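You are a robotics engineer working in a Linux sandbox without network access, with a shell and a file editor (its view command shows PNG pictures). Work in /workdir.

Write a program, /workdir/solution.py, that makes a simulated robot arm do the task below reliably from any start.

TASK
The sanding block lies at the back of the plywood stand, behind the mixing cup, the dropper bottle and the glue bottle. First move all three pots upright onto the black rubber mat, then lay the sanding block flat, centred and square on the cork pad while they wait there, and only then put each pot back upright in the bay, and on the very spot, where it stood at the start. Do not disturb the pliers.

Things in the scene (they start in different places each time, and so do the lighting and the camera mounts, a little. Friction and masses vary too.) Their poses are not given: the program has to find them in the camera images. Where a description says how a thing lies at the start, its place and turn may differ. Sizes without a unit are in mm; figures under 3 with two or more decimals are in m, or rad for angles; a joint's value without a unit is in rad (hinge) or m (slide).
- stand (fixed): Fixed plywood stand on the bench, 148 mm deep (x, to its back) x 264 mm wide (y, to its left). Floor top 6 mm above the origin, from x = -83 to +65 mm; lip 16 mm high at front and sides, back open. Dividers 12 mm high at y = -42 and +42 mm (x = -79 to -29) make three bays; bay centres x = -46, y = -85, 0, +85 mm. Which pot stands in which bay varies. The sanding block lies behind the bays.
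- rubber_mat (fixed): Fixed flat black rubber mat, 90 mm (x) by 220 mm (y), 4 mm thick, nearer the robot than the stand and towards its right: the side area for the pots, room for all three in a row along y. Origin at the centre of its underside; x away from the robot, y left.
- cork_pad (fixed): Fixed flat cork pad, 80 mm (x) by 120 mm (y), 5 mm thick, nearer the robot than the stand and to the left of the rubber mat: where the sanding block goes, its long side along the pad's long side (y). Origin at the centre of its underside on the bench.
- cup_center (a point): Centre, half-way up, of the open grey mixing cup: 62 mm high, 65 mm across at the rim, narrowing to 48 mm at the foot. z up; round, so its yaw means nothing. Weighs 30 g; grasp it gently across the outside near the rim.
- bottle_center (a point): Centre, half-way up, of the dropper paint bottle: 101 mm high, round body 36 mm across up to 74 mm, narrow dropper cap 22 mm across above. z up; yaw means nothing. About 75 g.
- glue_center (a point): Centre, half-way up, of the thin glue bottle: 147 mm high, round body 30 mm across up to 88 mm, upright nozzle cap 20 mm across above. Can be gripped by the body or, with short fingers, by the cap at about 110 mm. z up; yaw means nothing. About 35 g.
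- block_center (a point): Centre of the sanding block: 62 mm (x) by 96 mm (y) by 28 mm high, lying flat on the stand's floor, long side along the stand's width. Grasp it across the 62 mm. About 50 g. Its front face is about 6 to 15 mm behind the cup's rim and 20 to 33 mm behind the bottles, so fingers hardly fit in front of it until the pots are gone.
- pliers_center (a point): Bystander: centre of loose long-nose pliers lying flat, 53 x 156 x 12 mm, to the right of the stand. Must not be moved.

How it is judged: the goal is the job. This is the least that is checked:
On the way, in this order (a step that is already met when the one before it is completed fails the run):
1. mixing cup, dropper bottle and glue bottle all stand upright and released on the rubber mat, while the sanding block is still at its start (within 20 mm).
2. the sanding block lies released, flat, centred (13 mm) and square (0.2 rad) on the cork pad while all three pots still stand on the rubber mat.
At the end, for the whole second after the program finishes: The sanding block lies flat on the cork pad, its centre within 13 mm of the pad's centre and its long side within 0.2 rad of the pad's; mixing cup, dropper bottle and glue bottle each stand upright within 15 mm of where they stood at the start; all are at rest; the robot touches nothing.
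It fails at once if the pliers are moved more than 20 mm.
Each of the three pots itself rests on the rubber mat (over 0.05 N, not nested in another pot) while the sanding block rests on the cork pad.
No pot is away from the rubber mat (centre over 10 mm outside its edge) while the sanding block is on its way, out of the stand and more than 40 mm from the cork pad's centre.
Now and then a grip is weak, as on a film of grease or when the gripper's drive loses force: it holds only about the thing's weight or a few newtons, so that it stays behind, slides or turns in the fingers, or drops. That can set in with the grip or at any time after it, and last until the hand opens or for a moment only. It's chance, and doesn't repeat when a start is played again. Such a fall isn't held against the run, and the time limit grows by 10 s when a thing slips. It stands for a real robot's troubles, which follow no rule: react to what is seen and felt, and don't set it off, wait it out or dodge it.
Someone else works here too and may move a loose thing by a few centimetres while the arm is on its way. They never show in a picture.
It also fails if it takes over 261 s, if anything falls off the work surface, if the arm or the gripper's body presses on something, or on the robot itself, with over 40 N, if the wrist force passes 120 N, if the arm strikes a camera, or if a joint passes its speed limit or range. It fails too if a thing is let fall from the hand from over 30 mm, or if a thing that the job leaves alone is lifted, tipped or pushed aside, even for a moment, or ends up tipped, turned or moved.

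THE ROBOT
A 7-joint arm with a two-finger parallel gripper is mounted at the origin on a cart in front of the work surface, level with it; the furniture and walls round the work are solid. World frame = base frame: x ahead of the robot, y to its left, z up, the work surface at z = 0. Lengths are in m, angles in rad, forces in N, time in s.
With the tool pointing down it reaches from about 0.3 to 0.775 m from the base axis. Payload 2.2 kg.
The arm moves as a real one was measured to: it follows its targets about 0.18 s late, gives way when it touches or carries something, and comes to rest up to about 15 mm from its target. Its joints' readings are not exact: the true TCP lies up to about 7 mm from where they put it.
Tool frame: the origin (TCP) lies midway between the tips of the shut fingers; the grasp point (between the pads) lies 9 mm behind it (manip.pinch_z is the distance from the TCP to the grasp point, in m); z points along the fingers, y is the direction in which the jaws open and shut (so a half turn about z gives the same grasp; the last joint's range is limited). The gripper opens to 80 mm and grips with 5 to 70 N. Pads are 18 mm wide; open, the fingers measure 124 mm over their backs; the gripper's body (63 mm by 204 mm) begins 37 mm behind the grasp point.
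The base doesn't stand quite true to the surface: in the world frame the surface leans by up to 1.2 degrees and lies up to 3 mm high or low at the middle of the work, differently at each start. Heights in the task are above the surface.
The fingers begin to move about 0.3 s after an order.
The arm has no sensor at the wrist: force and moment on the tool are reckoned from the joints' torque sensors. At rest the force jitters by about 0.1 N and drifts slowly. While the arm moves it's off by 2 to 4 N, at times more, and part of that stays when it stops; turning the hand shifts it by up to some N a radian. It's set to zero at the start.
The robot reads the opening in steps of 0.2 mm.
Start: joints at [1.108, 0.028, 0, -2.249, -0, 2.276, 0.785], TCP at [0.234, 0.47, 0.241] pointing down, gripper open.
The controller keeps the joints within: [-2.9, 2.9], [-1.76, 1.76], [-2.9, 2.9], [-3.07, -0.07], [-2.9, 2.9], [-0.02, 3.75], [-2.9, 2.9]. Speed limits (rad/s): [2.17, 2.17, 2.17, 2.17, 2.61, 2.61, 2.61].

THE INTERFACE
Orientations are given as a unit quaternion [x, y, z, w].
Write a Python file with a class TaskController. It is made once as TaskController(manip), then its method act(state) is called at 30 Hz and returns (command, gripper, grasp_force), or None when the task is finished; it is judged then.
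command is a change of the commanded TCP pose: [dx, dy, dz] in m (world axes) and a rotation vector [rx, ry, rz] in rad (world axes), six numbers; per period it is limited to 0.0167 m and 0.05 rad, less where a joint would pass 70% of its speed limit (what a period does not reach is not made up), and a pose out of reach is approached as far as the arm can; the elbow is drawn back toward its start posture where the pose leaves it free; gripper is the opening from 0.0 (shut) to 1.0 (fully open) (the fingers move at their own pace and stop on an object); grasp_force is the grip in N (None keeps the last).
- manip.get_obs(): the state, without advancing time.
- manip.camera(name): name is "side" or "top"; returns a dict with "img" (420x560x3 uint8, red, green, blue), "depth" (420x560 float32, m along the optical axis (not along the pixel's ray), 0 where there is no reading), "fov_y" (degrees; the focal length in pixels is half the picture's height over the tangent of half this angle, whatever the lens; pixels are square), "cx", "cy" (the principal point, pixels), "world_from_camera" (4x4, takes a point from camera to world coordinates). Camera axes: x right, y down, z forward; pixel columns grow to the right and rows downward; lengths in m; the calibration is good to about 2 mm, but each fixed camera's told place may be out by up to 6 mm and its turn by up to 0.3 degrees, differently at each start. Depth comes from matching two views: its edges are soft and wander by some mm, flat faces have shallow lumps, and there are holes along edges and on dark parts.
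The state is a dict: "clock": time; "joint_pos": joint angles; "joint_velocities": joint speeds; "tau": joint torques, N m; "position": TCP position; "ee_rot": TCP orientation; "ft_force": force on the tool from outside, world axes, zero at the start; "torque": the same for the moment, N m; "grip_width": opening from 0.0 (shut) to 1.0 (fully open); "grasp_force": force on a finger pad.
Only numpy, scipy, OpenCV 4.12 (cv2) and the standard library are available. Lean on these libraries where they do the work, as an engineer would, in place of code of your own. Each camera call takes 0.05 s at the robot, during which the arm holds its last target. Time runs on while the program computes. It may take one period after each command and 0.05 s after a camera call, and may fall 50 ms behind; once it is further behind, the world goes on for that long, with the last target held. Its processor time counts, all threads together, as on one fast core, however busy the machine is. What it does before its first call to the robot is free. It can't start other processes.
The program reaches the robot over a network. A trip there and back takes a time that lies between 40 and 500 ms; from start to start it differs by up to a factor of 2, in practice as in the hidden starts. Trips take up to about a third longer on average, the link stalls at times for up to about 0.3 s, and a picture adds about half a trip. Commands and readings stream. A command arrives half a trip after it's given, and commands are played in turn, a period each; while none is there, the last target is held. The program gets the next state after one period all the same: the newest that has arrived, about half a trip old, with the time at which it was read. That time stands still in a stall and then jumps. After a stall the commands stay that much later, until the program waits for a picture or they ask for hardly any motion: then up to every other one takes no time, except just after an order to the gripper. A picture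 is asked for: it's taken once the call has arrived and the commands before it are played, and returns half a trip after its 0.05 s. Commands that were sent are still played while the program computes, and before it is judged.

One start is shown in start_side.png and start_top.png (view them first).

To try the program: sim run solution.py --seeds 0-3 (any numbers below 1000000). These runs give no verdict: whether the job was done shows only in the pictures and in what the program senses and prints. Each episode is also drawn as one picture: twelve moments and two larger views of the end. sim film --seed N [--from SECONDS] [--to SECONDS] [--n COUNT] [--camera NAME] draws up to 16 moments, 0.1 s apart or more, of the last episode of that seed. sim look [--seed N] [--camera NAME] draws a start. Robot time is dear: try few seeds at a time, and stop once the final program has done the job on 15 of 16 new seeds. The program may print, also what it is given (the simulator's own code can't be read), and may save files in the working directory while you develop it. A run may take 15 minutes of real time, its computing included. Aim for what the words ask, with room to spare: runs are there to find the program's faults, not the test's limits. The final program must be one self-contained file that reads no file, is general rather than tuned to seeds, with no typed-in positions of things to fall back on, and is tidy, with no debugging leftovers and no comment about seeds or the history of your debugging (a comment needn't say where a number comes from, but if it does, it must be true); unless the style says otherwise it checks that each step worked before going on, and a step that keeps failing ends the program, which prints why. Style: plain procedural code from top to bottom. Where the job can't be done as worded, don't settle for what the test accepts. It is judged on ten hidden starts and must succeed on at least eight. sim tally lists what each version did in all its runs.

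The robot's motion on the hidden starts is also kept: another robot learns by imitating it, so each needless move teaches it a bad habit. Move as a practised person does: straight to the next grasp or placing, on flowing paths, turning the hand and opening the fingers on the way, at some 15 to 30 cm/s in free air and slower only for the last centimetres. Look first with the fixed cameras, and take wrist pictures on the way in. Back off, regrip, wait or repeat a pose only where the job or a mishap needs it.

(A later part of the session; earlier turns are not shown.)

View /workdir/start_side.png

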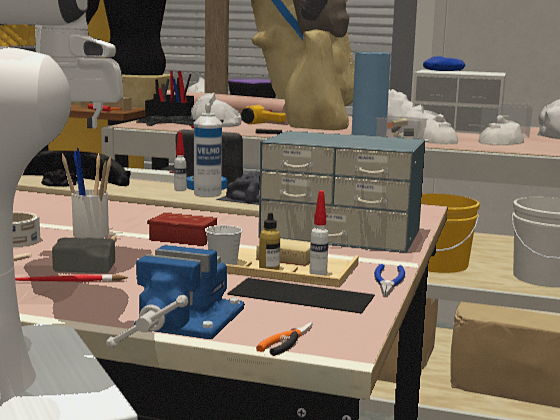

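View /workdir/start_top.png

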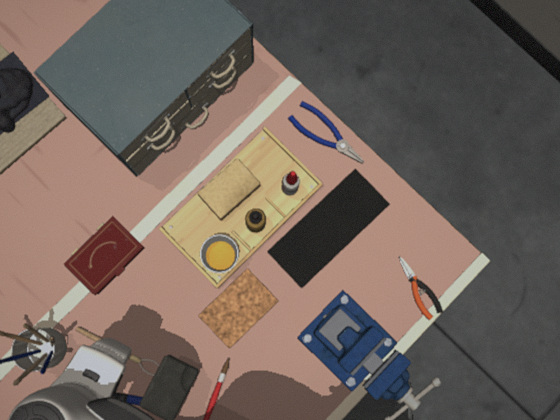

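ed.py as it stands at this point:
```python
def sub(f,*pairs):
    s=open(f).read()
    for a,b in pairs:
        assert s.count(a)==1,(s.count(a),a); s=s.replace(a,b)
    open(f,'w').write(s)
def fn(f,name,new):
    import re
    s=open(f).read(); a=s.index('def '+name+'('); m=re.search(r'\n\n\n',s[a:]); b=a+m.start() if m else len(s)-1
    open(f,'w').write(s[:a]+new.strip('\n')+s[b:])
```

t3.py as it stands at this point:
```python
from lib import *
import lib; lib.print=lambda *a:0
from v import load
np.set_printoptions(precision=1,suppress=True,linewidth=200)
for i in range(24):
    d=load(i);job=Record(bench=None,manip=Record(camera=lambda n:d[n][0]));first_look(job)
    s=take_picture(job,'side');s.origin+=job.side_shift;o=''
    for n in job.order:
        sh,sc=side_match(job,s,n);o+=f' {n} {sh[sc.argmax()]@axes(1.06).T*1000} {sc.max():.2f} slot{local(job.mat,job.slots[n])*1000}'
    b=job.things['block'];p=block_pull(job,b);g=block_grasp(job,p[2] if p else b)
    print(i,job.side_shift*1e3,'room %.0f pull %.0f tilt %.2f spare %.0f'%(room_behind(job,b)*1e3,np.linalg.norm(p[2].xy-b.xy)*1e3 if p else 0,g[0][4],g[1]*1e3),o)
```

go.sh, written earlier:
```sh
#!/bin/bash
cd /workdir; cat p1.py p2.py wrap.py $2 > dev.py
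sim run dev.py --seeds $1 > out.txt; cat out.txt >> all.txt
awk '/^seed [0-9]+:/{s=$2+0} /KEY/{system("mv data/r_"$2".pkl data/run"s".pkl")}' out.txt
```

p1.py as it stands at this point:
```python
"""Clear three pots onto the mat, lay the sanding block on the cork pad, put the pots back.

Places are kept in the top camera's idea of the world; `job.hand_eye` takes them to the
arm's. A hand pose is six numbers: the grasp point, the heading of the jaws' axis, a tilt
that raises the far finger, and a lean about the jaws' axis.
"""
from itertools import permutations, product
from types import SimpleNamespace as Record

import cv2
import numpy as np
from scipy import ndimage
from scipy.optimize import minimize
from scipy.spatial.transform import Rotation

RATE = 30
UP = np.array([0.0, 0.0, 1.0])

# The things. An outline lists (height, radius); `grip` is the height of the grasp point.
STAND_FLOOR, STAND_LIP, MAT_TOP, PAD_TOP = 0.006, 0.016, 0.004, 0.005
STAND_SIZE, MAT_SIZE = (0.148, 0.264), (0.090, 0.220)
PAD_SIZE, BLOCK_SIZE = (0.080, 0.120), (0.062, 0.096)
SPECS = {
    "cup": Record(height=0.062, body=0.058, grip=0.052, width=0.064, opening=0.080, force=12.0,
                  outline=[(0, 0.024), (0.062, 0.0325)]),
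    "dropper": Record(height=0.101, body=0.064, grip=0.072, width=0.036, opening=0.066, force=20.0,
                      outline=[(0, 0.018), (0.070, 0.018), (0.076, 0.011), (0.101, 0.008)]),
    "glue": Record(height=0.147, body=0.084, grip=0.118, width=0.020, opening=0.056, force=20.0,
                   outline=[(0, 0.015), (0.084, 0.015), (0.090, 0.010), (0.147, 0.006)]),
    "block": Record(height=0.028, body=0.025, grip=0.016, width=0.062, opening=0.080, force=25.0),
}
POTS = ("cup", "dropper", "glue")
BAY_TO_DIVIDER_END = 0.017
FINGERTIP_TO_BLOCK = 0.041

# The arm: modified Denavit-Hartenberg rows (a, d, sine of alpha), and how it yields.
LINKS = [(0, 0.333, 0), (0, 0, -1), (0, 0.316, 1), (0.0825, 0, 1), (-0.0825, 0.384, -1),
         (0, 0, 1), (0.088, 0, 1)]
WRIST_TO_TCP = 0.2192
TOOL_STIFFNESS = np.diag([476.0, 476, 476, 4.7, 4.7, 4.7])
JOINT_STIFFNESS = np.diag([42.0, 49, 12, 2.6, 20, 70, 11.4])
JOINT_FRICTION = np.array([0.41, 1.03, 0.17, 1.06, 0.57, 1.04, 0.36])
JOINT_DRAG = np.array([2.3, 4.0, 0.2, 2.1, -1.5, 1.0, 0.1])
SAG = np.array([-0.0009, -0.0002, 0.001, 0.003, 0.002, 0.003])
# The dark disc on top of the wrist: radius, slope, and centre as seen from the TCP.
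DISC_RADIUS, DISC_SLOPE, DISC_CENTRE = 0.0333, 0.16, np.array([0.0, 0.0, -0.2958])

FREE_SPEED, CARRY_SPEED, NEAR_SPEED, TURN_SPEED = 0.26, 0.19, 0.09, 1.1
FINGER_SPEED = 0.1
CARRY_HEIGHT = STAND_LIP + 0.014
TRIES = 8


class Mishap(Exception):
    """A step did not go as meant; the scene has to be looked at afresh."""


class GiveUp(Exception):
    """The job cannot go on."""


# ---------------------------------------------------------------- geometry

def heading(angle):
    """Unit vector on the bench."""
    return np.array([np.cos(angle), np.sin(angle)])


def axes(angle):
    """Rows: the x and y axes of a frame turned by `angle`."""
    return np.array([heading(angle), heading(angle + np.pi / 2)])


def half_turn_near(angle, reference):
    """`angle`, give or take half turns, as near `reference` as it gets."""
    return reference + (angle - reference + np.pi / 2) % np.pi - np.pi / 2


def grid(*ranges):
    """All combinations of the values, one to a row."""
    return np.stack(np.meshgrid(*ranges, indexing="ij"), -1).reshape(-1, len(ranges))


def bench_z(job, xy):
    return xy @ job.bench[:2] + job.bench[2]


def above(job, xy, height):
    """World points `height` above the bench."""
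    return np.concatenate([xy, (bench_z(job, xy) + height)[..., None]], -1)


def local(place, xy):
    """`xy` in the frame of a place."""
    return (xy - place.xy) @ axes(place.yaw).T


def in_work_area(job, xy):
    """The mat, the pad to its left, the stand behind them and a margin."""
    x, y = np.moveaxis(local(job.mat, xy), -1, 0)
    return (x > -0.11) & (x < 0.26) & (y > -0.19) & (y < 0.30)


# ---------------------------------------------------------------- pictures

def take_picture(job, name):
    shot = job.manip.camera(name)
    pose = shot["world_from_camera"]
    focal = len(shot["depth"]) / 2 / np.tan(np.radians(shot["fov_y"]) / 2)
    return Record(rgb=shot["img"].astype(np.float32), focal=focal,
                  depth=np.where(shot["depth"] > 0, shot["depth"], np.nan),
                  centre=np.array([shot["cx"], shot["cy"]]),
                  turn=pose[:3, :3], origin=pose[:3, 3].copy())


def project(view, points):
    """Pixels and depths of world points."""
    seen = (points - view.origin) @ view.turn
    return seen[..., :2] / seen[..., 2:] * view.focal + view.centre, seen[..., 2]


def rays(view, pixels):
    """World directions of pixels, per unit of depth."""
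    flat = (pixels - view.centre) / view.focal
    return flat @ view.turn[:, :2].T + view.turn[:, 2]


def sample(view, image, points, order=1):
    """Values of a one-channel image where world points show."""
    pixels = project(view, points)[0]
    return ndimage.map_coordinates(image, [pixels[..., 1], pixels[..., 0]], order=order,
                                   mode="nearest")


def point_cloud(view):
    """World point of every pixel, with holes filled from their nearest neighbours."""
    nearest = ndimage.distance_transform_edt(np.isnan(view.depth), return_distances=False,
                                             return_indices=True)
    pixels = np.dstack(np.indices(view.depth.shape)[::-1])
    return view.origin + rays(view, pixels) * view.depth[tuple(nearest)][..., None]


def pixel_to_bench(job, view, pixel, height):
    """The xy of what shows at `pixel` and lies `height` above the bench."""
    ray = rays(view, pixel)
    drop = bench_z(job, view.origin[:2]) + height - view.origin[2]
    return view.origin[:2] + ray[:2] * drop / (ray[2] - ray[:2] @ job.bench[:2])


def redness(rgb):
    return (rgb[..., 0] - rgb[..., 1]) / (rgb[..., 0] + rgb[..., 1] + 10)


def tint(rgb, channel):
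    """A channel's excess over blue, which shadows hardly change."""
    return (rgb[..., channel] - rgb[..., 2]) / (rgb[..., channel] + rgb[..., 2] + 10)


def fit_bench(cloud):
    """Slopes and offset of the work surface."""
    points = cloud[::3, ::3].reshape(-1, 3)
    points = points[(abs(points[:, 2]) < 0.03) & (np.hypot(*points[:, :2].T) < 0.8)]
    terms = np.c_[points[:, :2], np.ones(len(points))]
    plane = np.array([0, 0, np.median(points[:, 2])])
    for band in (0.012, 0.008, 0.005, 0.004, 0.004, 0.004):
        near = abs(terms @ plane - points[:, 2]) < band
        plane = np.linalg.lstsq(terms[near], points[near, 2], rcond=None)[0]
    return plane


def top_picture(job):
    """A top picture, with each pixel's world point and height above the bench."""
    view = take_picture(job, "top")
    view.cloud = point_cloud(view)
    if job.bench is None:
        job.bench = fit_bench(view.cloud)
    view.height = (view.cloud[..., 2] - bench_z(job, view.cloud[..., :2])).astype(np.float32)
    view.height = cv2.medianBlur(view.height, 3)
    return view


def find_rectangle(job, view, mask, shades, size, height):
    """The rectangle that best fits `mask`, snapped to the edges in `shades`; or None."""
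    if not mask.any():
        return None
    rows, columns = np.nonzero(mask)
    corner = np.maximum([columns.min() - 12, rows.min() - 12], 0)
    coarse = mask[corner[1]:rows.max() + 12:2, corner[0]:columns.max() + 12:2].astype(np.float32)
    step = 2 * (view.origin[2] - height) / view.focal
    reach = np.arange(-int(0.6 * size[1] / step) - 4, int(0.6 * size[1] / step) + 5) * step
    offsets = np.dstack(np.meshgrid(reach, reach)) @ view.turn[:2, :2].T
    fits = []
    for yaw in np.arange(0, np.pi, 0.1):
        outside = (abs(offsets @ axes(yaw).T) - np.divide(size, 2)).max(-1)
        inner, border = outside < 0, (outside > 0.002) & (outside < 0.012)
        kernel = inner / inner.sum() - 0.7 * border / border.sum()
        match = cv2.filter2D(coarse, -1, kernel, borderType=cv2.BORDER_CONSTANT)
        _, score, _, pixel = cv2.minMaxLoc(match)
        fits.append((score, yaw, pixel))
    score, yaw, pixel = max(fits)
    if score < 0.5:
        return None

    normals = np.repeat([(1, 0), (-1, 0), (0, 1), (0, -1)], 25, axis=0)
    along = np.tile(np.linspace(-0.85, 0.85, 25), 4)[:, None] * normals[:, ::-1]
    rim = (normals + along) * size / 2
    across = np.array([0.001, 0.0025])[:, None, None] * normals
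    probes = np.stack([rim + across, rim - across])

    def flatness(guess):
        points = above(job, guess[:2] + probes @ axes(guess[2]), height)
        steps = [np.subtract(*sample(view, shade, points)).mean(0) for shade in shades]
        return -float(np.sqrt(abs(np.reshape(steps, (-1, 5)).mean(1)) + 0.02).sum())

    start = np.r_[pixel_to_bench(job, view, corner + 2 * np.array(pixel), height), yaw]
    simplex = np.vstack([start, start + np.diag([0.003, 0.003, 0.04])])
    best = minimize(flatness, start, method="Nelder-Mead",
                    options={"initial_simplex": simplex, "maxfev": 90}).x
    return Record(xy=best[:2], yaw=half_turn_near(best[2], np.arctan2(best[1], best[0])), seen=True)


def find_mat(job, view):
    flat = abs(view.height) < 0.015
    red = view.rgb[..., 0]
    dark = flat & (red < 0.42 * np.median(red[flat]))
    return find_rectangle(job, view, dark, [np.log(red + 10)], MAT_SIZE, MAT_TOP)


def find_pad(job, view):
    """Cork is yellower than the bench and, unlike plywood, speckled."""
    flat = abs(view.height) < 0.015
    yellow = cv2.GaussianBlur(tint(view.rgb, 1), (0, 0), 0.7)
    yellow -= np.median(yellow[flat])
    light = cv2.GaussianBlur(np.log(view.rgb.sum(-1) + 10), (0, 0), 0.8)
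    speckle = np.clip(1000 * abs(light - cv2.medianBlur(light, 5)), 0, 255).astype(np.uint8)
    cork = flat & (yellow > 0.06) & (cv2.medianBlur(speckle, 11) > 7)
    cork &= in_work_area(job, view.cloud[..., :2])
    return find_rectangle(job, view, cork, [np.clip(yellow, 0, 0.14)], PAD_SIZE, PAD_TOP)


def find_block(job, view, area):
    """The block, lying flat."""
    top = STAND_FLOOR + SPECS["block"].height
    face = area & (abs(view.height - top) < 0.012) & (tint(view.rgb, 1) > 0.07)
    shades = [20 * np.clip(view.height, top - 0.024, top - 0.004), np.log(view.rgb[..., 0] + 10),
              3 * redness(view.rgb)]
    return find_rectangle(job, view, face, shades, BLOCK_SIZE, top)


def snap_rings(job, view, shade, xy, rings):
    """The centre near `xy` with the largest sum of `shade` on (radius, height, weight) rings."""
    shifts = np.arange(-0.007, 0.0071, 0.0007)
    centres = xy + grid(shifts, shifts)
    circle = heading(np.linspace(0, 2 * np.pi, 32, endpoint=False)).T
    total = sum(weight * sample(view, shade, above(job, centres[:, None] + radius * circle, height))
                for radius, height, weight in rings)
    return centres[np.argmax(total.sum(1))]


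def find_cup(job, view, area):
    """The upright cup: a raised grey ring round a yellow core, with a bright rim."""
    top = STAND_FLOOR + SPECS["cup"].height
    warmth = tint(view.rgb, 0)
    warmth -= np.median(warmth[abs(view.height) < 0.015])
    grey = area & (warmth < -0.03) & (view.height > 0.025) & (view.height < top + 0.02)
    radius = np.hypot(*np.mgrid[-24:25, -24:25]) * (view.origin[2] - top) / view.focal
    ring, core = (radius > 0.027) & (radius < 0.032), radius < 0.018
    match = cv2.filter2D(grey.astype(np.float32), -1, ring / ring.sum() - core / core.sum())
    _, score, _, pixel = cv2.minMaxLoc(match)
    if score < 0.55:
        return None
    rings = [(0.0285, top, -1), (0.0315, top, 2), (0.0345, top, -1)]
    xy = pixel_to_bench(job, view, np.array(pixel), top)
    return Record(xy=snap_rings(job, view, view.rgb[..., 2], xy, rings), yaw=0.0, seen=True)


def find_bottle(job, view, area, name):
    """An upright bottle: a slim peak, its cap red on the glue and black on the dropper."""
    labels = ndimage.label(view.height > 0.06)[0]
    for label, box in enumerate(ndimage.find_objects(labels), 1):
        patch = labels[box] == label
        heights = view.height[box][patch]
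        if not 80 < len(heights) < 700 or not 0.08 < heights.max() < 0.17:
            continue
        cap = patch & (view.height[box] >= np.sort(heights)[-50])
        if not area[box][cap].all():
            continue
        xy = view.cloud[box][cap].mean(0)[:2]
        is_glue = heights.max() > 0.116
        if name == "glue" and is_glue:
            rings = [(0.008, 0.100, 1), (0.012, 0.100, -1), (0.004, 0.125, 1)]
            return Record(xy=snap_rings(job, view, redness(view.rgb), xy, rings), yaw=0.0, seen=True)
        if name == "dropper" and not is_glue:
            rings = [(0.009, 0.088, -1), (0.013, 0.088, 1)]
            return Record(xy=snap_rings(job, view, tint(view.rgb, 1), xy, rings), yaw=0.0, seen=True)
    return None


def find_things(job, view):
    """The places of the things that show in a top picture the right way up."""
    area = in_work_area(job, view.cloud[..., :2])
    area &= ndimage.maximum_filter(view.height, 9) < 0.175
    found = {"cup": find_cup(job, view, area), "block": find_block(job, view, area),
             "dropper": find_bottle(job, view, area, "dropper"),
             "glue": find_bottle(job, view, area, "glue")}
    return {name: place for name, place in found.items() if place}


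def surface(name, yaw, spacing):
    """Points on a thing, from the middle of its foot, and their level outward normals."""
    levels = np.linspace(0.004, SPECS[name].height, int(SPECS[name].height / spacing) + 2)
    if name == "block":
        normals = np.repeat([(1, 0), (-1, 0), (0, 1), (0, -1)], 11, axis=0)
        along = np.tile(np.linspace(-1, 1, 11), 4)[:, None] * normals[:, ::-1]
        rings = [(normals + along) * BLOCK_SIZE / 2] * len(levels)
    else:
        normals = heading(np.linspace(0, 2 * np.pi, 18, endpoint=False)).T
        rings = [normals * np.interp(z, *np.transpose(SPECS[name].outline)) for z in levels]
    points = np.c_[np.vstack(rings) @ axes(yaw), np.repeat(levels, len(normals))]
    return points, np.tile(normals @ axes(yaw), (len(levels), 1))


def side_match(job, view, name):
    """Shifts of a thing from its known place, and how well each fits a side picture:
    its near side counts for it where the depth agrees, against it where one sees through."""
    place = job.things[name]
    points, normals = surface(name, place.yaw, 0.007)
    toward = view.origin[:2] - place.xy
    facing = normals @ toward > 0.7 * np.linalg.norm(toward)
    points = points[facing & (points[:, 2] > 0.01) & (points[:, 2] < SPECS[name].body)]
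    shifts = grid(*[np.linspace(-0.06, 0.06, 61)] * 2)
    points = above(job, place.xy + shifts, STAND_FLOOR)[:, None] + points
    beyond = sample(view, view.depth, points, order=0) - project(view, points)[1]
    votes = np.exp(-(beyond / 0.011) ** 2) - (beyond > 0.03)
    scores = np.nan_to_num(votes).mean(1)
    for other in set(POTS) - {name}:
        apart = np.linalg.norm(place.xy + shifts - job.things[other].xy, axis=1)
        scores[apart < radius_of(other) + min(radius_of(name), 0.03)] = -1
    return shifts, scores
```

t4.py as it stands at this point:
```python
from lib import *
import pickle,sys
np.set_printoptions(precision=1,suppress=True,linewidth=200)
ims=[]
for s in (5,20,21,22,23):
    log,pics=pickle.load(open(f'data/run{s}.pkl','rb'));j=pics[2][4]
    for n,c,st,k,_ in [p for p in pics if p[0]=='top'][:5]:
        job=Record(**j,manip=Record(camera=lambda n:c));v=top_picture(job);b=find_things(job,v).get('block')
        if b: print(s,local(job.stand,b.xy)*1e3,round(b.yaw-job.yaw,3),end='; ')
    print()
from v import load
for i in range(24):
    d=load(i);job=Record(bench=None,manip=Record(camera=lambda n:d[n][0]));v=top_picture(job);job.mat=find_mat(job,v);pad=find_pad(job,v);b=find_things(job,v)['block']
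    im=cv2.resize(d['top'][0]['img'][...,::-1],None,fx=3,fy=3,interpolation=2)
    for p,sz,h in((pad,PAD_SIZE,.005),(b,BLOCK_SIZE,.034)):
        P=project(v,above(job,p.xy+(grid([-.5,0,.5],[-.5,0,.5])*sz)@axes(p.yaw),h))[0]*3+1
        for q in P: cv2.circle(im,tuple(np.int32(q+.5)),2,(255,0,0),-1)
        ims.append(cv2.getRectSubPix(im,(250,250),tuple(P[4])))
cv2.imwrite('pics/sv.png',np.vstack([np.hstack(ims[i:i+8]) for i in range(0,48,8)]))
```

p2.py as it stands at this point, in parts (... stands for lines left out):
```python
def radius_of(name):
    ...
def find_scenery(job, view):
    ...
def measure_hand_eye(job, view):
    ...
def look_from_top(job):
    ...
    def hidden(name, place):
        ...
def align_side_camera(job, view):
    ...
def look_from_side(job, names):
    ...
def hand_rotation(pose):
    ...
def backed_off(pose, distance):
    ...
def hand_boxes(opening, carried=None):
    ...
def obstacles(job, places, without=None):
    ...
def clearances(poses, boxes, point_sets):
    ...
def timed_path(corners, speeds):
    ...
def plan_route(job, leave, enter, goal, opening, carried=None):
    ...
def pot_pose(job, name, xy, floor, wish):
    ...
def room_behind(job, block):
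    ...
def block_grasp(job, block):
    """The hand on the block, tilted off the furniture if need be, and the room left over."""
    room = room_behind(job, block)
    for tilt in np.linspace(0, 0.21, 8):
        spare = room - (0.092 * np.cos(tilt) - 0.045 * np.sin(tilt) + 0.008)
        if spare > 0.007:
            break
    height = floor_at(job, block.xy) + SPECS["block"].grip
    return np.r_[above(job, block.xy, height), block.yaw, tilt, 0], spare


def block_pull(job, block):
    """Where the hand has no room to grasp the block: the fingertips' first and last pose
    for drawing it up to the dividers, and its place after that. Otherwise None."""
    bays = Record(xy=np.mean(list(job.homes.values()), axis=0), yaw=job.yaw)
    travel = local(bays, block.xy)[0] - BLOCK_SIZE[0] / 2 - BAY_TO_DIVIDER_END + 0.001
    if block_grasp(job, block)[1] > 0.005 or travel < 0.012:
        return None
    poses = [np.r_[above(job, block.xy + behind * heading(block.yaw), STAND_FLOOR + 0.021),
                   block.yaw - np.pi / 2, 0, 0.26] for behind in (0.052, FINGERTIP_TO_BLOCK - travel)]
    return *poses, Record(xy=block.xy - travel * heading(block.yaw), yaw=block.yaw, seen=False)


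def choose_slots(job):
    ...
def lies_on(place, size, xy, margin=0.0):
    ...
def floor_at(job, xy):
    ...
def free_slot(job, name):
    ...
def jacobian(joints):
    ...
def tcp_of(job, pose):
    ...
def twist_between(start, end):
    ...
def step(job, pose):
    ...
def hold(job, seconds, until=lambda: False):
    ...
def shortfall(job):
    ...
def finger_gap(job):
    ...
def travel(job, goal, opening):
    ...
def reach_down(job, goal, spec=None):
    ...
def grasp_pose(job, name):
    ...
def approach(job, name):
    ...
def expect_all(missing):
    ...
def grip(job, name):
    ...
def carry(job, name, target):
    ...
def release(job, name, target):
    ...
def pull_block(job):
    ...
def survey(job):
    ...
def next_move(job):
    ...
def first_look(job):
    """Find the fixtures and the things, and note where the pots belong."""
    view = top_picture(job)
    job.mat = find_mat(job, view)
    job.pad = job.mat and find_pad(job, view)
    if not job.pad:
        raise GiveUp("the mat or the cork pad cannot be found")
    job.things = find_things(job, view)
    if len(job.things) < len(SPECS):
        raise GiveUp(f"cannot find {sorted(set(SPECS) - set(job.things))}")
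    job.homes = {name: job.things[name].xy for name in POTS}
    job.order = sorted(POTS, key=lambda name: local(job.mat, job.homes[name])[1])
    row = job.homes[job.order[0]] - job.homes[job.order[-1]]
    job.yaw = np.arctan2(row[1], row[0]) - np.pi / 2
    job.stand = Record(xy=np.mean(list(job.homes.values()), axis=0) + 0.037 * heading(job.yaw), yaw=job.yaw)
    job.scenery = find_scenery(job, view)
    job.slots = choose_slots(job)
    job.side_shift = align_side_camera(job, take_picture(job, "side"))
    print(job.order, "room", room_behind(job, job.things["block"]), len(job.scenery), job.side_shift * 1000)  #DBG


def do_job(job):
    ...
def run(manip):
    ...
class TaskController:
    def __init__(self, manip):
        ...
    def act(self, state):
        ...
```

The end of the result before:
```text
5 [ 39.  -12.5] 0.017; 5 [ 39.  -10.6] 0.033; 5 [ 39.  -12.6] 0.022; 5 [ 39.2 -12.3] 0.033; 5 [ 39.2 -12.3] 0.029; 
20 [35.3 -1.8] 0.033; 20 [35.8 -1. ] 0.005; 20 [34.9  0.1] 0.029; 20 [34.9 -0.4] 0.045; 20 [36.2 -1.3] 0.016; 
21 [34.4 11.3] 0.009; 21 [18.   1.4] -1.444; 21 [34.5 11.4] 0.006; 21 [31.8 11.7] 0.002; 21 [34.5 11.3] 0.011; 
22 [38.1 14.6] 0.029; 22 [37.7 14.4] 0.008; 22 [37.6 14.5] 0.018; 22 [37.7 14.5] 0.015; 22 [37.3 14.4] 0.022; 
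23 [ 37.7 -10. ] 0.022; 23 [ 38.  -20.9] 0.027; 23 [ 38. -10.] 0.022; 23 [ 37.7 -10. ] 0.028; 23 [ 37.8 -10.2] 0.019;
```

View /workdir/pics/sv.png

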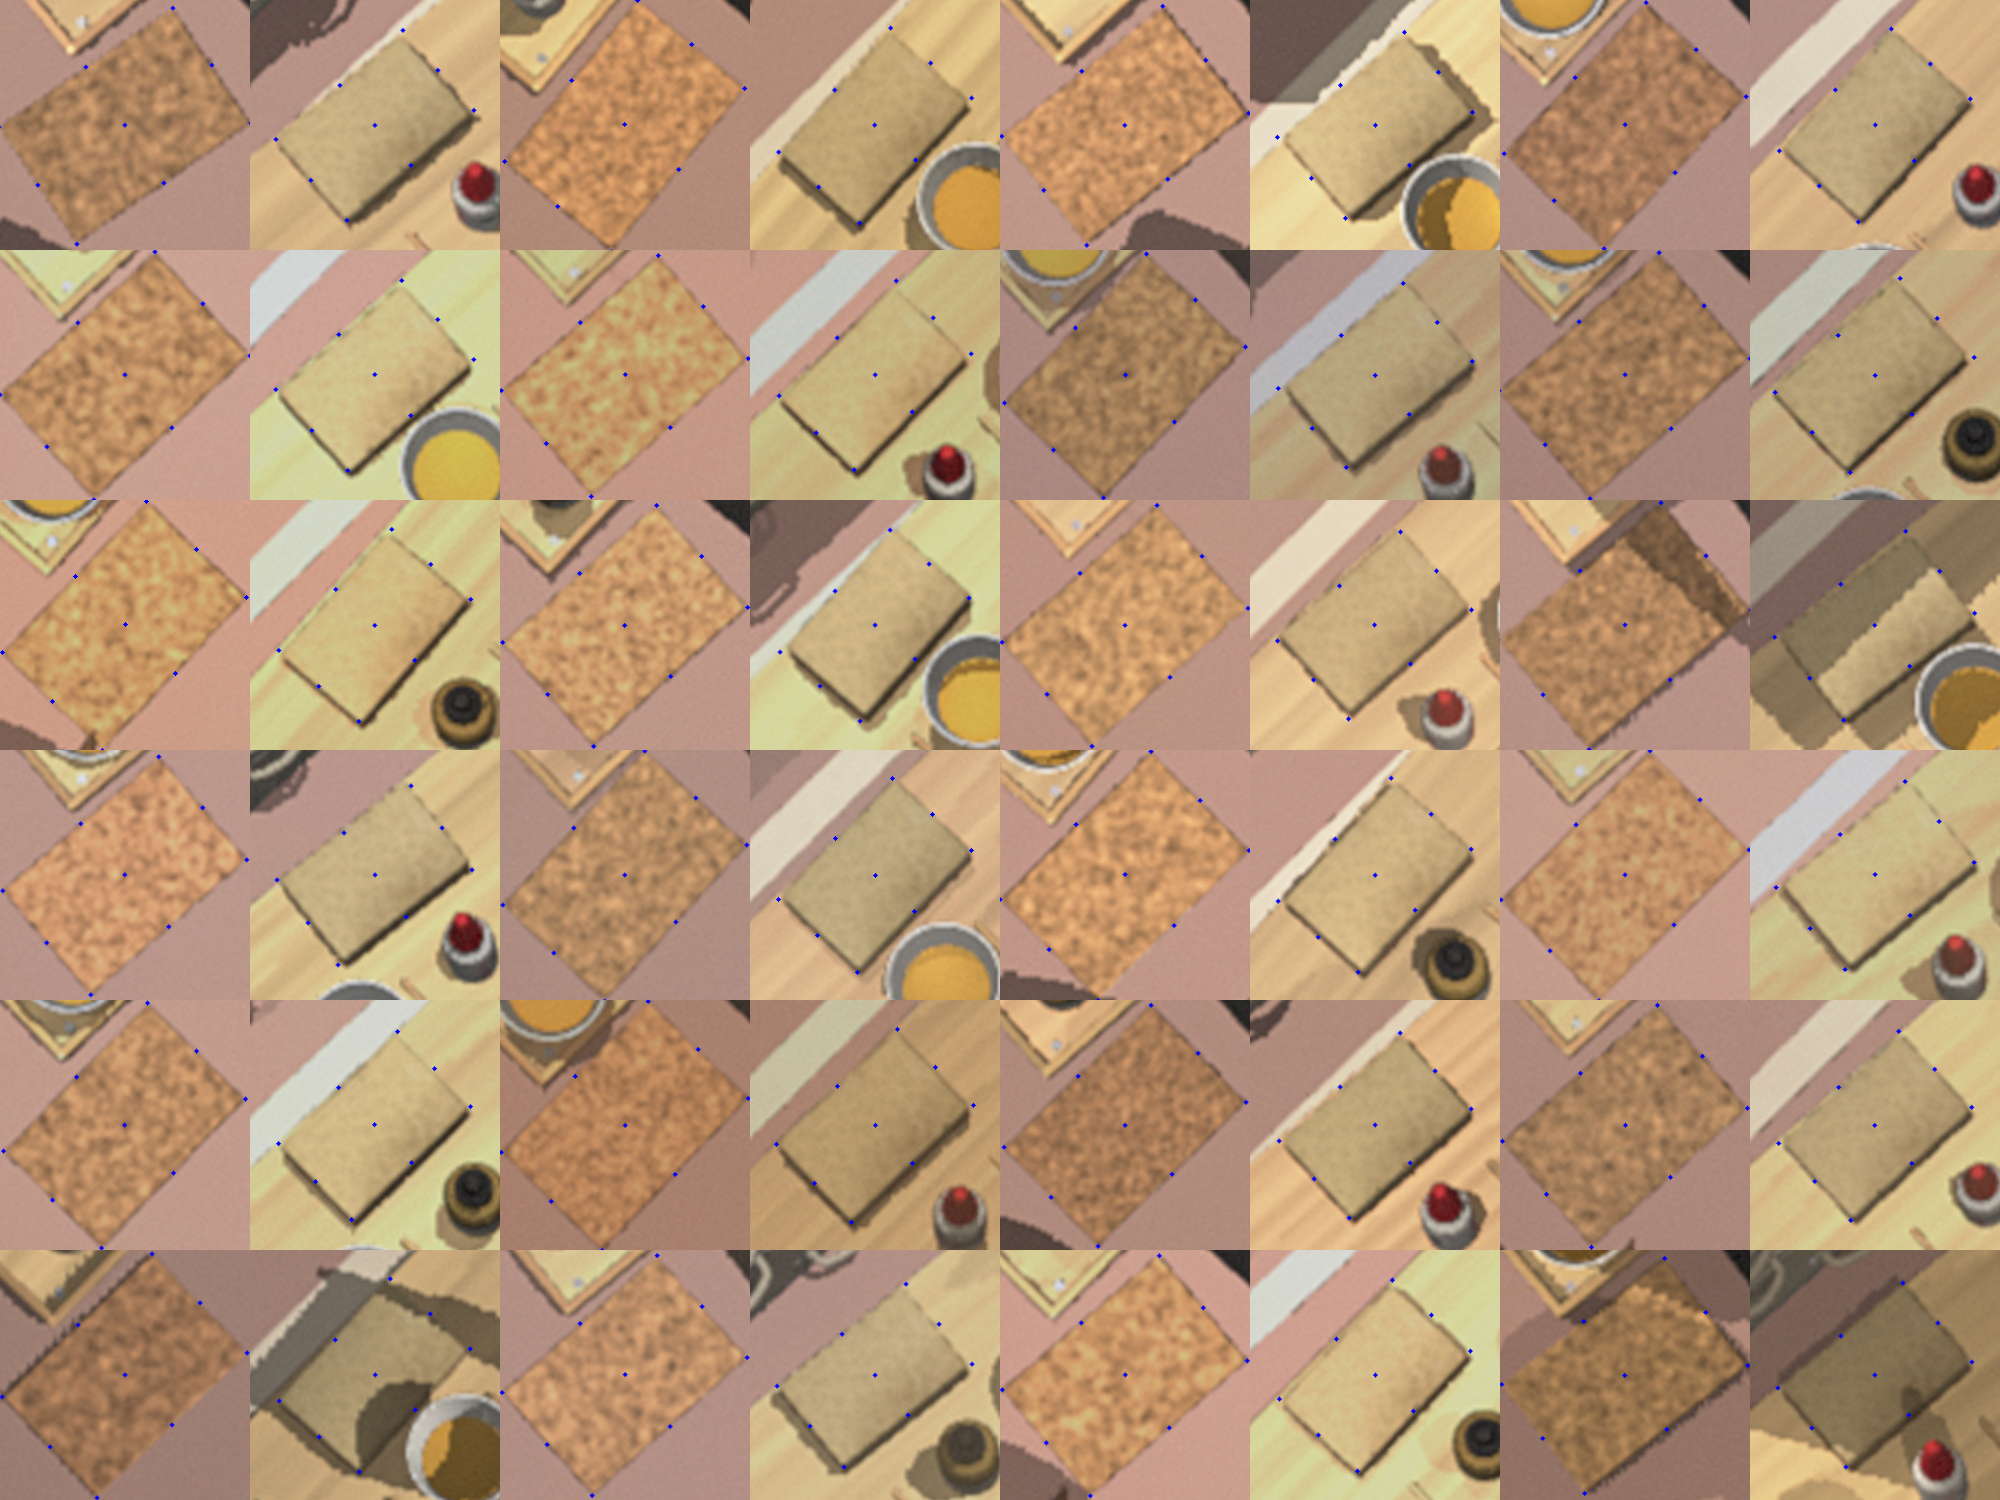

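```bash
cd /workdir; python3 - <<'E'
from ed import *
sub('p1.py',("face, shades, BLOCK_SIZE, top)","face, shades, np.subtract(BLOCK_SIZE, 0.002), top)"))
E
cat > sl.py <<'E'
import sys,pickle,numpy as np
for s in sys.argv[1:]:
    log,pics=pickle.load(open(f'data/run{s}.pkl','rb'))
    op=np.array([l[5] for l in log]);F=np.array([l[0]['grasp_force'] for l in log]);W=np.array([l[0]['grip_width']*80 for l in log]);C=[l[0]['clock'] for l in log];z=np.array([l[2][0][2] for l in log])
    d=np.diff((op==0)*1);o=''
    for a,b in zip(np.where(d>0)[0],np.where(d<0)[0]):
        a+=np.argmax(np.diff(z[a:b+2])>1e-4)+2;b+=12
        o+=' |%.0fs F%.0f-%.0f w%.1f-%.1f'%(C[a],F[a:b].min(),F[a:b].max(),W[a:b].min(),W[a:b].max())
    print(s,o)
E
for s in 21 23; do ./go.sh $s; grep -v -e disc -e '^      side' -e 'True' out.txt; done; python3 sl.py 5 20 21 22 23
```

```text
seed 21: ran (57.42 s, 2.58 s of it while the program computed)
  peaks (forces smoothed over 0.04 s; joint_speed as a share of its limit): {'wrist_N': 18.65, 'joint_speed': 0.45}
  printed:
      slots [11, 17, 14, 13, 5, 11, 8, 7, 7, 7, 7, 7]
    ['cup', 'dropper', 'glue'] room 0.06903568865494795 1705 [ 8.   4.  18.6]
    0.0 cup
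      route 0.075 0 8 [16.  13.8 16.  16.  16. ]
      hover err [ 1.2  0.2  1.6  1.3 -6.1 -0.4]
      grip 63.3 11.9 [ 1.4  0.6  2.3  3.7 -4.3 -2.6] 1.1
      route 0 0 0 [16. 16. 16. 16.]
      release [ 0.   0.1 -1.  -1.7 -6.   3.7] 1.4
    9.8 dropper
      route 0 0 0 [16.  4. 16. 16. 16.]
      hover err [ 2.3 -2.   0.4  1.6 -4.6 -6. ]
      grip 35.2 20.0 [ 0.3  0.8  0.7  0.9 -3.1  2.7] -2.1
      route 0 0 0 [16. 16. 16. 16.]
      release [-0.6  1.7 -1.1 -0.2 -6.3 10. ] -0.3
    15.9 glue
      route 0 0 0 [16.  16.  16.   1.1 16. ]
      hover err [ 1.4  0.4  0.4  0.8 -5.1 -1.9]
      grip 19.4 20.0 [ 0.6  0.9  1.3 -2.6 -8.9  0.5] -0.3
      route 0 0 0 [16. 16. 16. 16.]
      top cup [-0.8  0. ] False 0.0
      release [-0.3  2.5 -1.   0.7 -5.7 11.4] -2.6
    22.3 block
      route 0 0 0 [-6.8 16.  10.7 16.   0.9]
      hover err [ 1.4  2.2  0.5  3.6 -1.7  7.9]
      grip 64.3 24.7 [-1.3 11.2 -6.3  3.8 -1.7 23. ] 6.0
      route 0 -0.025 2 [-13.6  16.   16.   16. ]
      top dropper [ 0.5 -0.5] False 0.0
      top glue [1.8 0.7] False 0.0
      release [ 0.1 -0.5 -3.5  1.5  1.1 -0.2] 0.9
    30.9 glue
      route 0.13 0 16 [16.  16.   5.8 16.  16. ]
      hover err [-0.1  1.6  0.2  1.6 -7.1  7.3]
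      grip 19.4 20.0 [ 0.9 -0.5  1.5  3.5 -6.9  5.9] -3.2
      route 0 -0.025 2 [16. 16. 16. 16.]
      release [-0.1  1.3 -0.1  1.5 -3.  -0.1] -0.0
    40.9 dropper
      route 0 0 0 [16.  16.  16.  16.   2.8]
      top glue [0.8 2.1] False 0.0
      hover err [ 0.1  2.7 -0.1  1.2 -7.5 10.8]
      grip 35.2 20.0 [ 0.9 -0.2  1.3  6.  -4.2 -2.6] -1.2
      route 0 0 0 [16. 16. 16. 16.]
      release [ 1.8 -0.3 -0.5  1.8 -4.5 -4.5] -0.4
    47.8 cup
      route 0 0 0 [16.  12.  16.   3.1 16. ]
      top block [-0.8 -8.9] False -0.0
      top dropper [2.8 0.1] False 0.0
      hover err [ 0.2  2.2  0.1  0.8 -7.4  8.8]
      grip 63.0 11.9 [ 0.4  0.9  0.8  2.7 -4.3 -2.2] 2.3
      route 0 0 0 [16. 16. 16. 16.]
      release [ 2.  -1.7 -0.9  1.9 -4.5 -6.1] -0.4
    Done: the block is on the pad and the pots are back in their bays.
    KEY 3788989
seed 21 drawn, picture: /workdir/pics/film_37_21.png
1 run
seed 23: stopped at 29.77 s: the arm or the gripper's body pressed on something with over 40 N (gripper body/arm wrist3 on drawer_cabinet_c16) (29.77 s, 1.23 s of it while the program computed)
  peaks (forces smoothed over 0.04 s; joint_speed as a share of its limit): {'wrist_N': 40.4, 'joint_speed': 0.47}
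  printed:
      slots [20, 19, 4, 10, 14, 13, -2, 4, 8, 7, 8, 7]
    ['dropper', 'glue', 'cup'] room 0.06232153596422042 1730 [ 4.  -4.  -0.5]
    0.0 dropper
      route 0.015 0 1 [16. 16. 16. 16. 16.]
      hover err [ 1.4  0.2  1.6  1.2 -5.5 -0.6]
      grip 35.2 20.0 [ 0.7  0.3  1.7  1.4 -4.3 -2.2] -0.9
      route 0 0 0 [16. 16. 16. 16.]
      release [-0.  -0.2 -1.2  2.  -4.9 -4.3] -1.1
    10.4 glue
      route 0 0 0 [16.  16.  16.   1.7 16. ]
      hover err [ 2.3 -1.6  0.7  2.  -4.7 -5. ]
      grip 19.4 19.9 [ 0.5  1.4  1.2  1.9 -6.   0.1] 0.7
      route 0 0 0 [16. 16. 16. 16.]
      release [ 0.2  1.6 -0.8  0.2 -5.5  8.9] 0.2
    17.3 cup
      route 0 0 0 [16.  13.8 16.  16.   1.1]
      hover err [ 0.3 -0.1  0.8 -0.8 -2.9 -1.7]
      grip 63.3 11.9 [ 0.8  0.1  0.9 -3.3 -5.6 -1. ] 1.7
      route 0 0 0 [16. 16. 16. 16.]
      top dropper [ 1.2 -1.5] False 0.0
      release [-0.4  2.5 -0.6 -0.1 -6.2 11.9] 1.0
    24.1 block
      route 0.1 0 13 [-16.9   4.3  10.7  16.   16. ]
seed 23 drawn, picture: /workdir/pics/film_38_23.png
1 run
5  |7s F0-18 w30.3-64.7 |15s F0-20 w19.4-53.8 |26s F0-12 w63.0-80.0 |36s F3-25 w61.6-80.0 |45s F0-12 w63.0-80.0 |52s F0-20 w19.4-53.8 |62s F0-12 w62.8-80.0 |68s F0-19 w33.7-64.7
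20  |6s F0-20 w35.2-63.8 |12s F0-12 w63.3-79.8 |20s F0-20 w19.4-49.7 |26s F2-25 w61.6-79.8 |34s F0-20 w19.4-48.3 |40s F0-12 w63.0-79.8 |48s F0-20 w34.9-62.1
21  |7s F0-12 w63.3-80.0 |14s F0-20 w35.2-63.8 |20s F0-20 w19.4-51.4 |28s F4-25 w64.0-80.0 |39s F0-20 w19.4-48.3 |46s F0-20 w35.2-63.3 |52s F0-12 w63.0-79.8
22  |6s F0-20 w19.4-49.0 |12s F0-20 w35.2-62.8 |18s F0-12 w63.3-80.0 |25s F3-25 w61.6-80.0 |34s F0-12 w63.0-79.8 |39s F0-20 w35.2-63.3 |46s F0-20 w19.4-46.6
23  |7s F0-12 w62.6-80.0 |14s F0-20 w19.4-54.3 |21s F0-20 w35.2-66.0 |35s F0-21 w80.0-80.0 |43s F0-22 w0.5-50.0 |54s F5-25 w62.8-79.8 |62s F0-20 w34.9-65.7 |69s F0-20 w19.4-54.1 |76s F0-12 w62.3-80.0
```

```bash
cd /workdir; python3 - <<'E'
from ed import *
sub('p2.py',("job.homes[job.order[0]] - job.homes[job.order[-1]]","job.homes[job.order[-1]] - job.homes[job.order[0]]"),
("np.linspace(0, 0.21, 8)","np.linspace(0, 0.26, 14)"),("if spare > 0.007:","if spare > 0.008:"),
('SPECS["block"].grip\n','max(SPECS["block"].grip, 0.007 + 0.05 * np.sin(tilt))\n'),
("block_grasp(job, block)[1] > 0.005 or","block_grasp(job, block)[0][4] < 0.21 or"))
sub('p1.py',("[-0.0009, -0.0002, 0.001, 0.003, 0.002, 0.003]","[0, 0.0004, 0.0013, 0.004, -0.003, 0.004]"))
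sub('sl.py',("a+=np.argmax(np.diff(z[a:b+2])>1e-4)+2","a+=np.argmax(np.diff(z[a:b+2])>1e-4)+4"),("b+=12","b+=3"))
E
cat p1.py p2.py > lib.py; python3 t3.py | cut -c1-62 | grep -v 'tilt 0.00 sp'
for s in 21 23; do ./go.sh $s; grep -v -e disc -e '^      side' -e 'True' out.txt; done; python3 sl.py 5 20 21 22 23
```

```text
2 [ 4.  -8.   4.8] room 103 pull 0 tilt 0.10 spare 8  dropper 
6 [ -8.  -10.   -2.8] room 108 pull 0 tilt 0.02 spare 9  dropp
12 [ 6.  -4.  -0.1] room 73 pull 27 tilt 0.16 spare 9  dropper
14 [-0.  8.  7.] room 100 pull 0 tilt 0.18 spare 9  glue [0. 0
21 [ 8.  6. 18.] room 69 pull 25 tilt 0.26 spare 8  cup [0. 0.
23 [ 4.  -4.  -0.6] room 62 pull 28 tilt 0.26 spare 5  dropper
seed 21: ran (58.71 s, 2.38 s of it while the program computed)
  peaks (forces smoothed over 0.04 s; joint_speed as a share of its limit): {'wrist_N': 11.14, 'joint_speed': 0.47}
  printed:
      slots [4, 5, 0, 11, -2, -1, -6, 5, -19, -8, -19, -8]
    ['cup', 'dropper', 'glue'] room 0.06903568865494795 1705 [ 8.   4.  18.6]
    0.0 cup
      route 0.05 0 5 [16.  13.8 16.  16.  16. ]
      hover err [-0.1 -0.8  0.6  5.2  5.2  4.1]
      grip 63.3 12.0 [ 0.2 -1.   0.9  3.5  4.3 -2.3] 1.4
      route 0 0 0 [16. 16. 16. 16.]
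      release [-1.4 -0.8 -1.7 -5.1  3.1 10.7] 0.9
    9.4 dropper
      route 0 0 0 [16.   4.1 16.  16.  16. ]
      hover err [ 0.2 -1.8 -0.3 -0.8  4.8 -3.9]
      grip 35.2 20.0 [-1.  -0.9  0.3 -3.   5.2 -1.9] -1.5
      route 0 0 0 [16. 16. 16. 16.]
      top cup [ 1.8 -0.5] False 0.0
      release [-1.6 -1.4 -1.5 -2.3  3.5  9.5] -0.8
    15.4 glue
      route 0.03 0 2 [16. 16. 16.  1. 16.]
      hover err [ 0.4 -1.3  0.4 -1.2  4.3 -3.9]
      grip 19.4 20.0 [-1.  -0.7  0.5 -4.6  1.5 -2.1] 1.0
      route 0 0.025 1 [16. 16. 16. 16.]
      release [-1.1  0.1 -1.9 -0.3  4.3  7.5] 1.7
    22.1 block
      route 0.03 0 2 [16.  16.  13.6 16.   1.1]
      hover err [-1.   0.2 -0.2  2.9  3.2 -3.6]
      pull [-1.4 -0.3 -1.2  3.1  6.2 -7.6]
    28.3 block
      route 0 0 0 [16.  16.   0.1 16.  16. ]
      hover err [-0.1  0.1 -0.2 -1.4  0.3 11.5]
      grip 64.0 24.6 [ 0.1 -0.2 -0.7 -5.   0.9  7.1] 3.1
      route 0 -0.05 5 [11.7 16.  16.  16. ]
      top dropper [ 1.2 -0.3] False 0.0
      top glue [ 0.7 -0.9] False 0.0
      release [-1.6 -0.5 -3.8  3.   7.1 -9. ] 0.2
    35.3 glue
      route 0 0 0 [16.  16.   5.8 16.  16. ]
      hover err [-2.   2.1 -0.9 -0.1  3.4 12. ]
      grip 19.4 20.0 [-1.2  0.5  0.7  2.3  2.5  7.4] -1.3
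      route 0 -0.025 2 [16. 16. 16. 16.]
      release [-1.3 -0.1 -0.2 -1.1  4.4 -0.6] -0.4
    42.6 dropper
      route 0 0 0 [16.  16.  16.  16.   2.9]
      top glue [ 0.3 -1.5] False 0.0
      hover err [-2.2  2.5 -0.4  0.4  2.9 12.6]
      grip 35.2 20.0 [-1.7  1.4  0.5 -0.8  4.3 10.8] -2.5
      route 0 0 0 [16. 16. 16. 16.]
      release [-0.4 -1.1 -0.6 -0.6  5.6 -6.7] -0.1
    49.1 cup
      route 0 0 0 [16. 12. 16.  3. 16.]
      top block [ 1.9 -2.6] False 0.02
      top dropper [-0.2  0.8] False 0.0
      hover err [-1.3  0.9 -0.7  0.   2.3  8.5]
      grip 63.0 12.0 [-0.9 -0.5  0.3  2.7  5.2 -5.7] -1.3
      route 0 0 0 [16. 16. 16. 16.]
      release [ 0.3 -3.2 -1.2  0.   5.6 -7.3] 0.7
    Done: the block is on the pad and the pots are back in their bays.
    KEY 3788989
seed 21 drawn, picture: /workdir/pics/film_39_21.png
1 run
seed 23: ran (69.33 s, 2.88 s of it while the program computed)
  peaks (forces smoothed over 0.04 s; joint_speed as a share of its limit): {'wrist_N': 18.22, 'joint_speed': 0.47}
  printed:
      slots [-7, 4, -5, -4, -13, -2, -11, -10, -7, 5, -7, 5]
    ['dropper', 'glue', 'cup'] room 0.06232153596422042 1730 [ 4.  -4.  -0.6]
    0.0 dropper
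      route 0.015 0 1 [16. 16. 16. 16. 16.]
      hover err [-0.2 -1.3  0.7  5.6  5.8  4.5]
      grip 35.2 20.0 [-0.9 -1.6  0.   0.6  7.  -0.9] 0.3
      route 0 0 0 [16. 16. 16. 16.]
      release [-2.   0.3 -1.5 -2.   3.1  0.1] 0.4
    10.6 glue
      route 0 -0.04 4 [16.  16.  16.   1.7 16. ]
      hover err [ 1.  -2.9 -0.4  0.6  5.9 -0.2]
      grip 19.4 20.0 [-0.4 -1.4  0.5 -1.7  3.1  7.1] 0.9
      route 0 0 0 [16. 16. 16. 16.]
      release [-0.8 -0.2 -0.9 -0.8  3.1  6.5] 1.2
    17.8 cup
      route 0.015 0 1 [16.  13.8 16.  16.   1.1]
      hover err [-1.7 -0.7 -0.3 -3.5  6.3 -0.1]
      grip 63.0 11.9 [-1.2 -0.7  0.1 -7.1  3.3  1. ] -2.8
      route 0.03 0.08 22 [16. 16. 16. 16.]
      release [-0.6  1.6 -1.2  0.9  4.3  9.3] -2.2
    26.6 block
      route 0.05 0 5 [ 8.6  4.4 14.3 16.  16. ]
      hover err [-0.9 -0.2 -0.3  2.6  3.3 -4.1]
      pull [ -2.8  -2.6  -3.2 -12.    5.8   6.4]
    33.8 block
      route 0.015 0 1 [11.3 16.  -2.2 16.  16. ]
      hover err [-0.3 -0.3 -0.6 -5.5  0.5 10.5]
      grip 64.3 24.5 [ 0.5  0.6 -1.9 -3.2  0.5  7.6] 2.6
      route 0 -0.08 10 [ 4.2 16.  16.  16. ]
      top cup [-2.3 -0.6] False 0.0
      top dropper [-4.  -1.3] False 0.0
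      top glue [-0.3  0. ] False 0.0
      release [-0.9  0.9 -6.4 -5.2  4.8 10.8] 36.9
    42.0 cup
      route 0.03 0 2 [16.  12.   5.4 16.  16. ]
      hover err [-1.1  1.9  0.   1.4  3.6 10.9]
      grip 62.6 11.9 [-1.3  0.3  0.3  2.3  5.9 -5. ] 2.8
      route 0 -0.08 10 [16.  10.9 16.  16. ]
      release [-1.6 -0.2 -1.6 -0.4  7.4 -2.3] 0.4
    50.5 glue
      route 0.015 0 1 [16.   4.4 10.6 16.  16. ]
      top cup [ 0.4 -0.7] False 0.0
      top block [ 0.4 -0.1] False -0.02
      hover err [-2.2  0.8 -1.3  0.1  2.8  9.6]
      grip 19.4 20.0 [-0.8 -1.5  0.5  4.8  3.  -1.2] -0.5
      route 0 0 0 [16. 16. 16. 16.]
      release [-1.1 -0.1 -0.7 -2.   5.3 -0.7] -0.7
    59.1 dropper
      route 0.015 0 1 [16.  16.  16.  16.   2.9]
      hover err [-1.1  1.1  0.4 -0.6  2.   3.9]
      grip 35.4 19.9 [-1.4  0.1  0.5  0.1  5.   3. ] -1.5
      route 0 0 0 [16.  16.  16.  12.8]
      release [-1.4  0.6 -1.7  0.2  6.3 10.7] -1.3
    Done: the block is on the pad and the pots are back in their bays.
    KEY 3282771
seed 23 drawn, picture: /workdir/pics/film_40_23.png
1 run
5  |7s F18-18 w30.3-30.3 |15s F20-20 w19.4-19.4 |26s F12-12 w63.0-63.0 |36s F25-25 w61.6-61.6 |46s F12-12 w63.0-63.0 |52s F20-20 w19.4-19.4 |62s F12-12 w62.8-62.8 |68s F19-19 w33.7-33.7
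20  |6s F20-20 w35.2-35.2 |12s F12-12 w63.3-63.3 |20s F20-20 w19.4-19.4 |27s F25-25 w61.6-61.6 |34s F20-20 w19.4-19.4 |40s F12-12 w63.0-63.0 |48s F20-20 w34.9-34.9
21  |7s F12-12 w63.3-63.3 |13s F20-20 w35.2-35.2 |20s F20-20 w19.4-19.4 |33s F24-25 w64.0-64.0 |40s F20-20 w19.4-19.4 |47s F20-20 w35.2-35.2 |54s F12-12 w63.0-63.0
22  |6s F20-20 w19.4-19.4 |12s F20-20 w35.2-35.2 |18s F12-12 w63.3-63.3 |25s F25-25 w61.6-61.6 |34s F12-12 w63.0-63.0 |40s F20-20 w35.2-35.2 |46s F20-20 w19.4-19.4
23  |8s F20-20 w35.2-35.2 |15s F20-20 w19.4-19.4 |23s F12-12 w63.0-63.0 |39s F24-25 w64.3-64.3 |47s F12-12 w62.6-62.6 |56s F20-20 w19.4-19.4 |63s F20-20 w35.4-35.4
```

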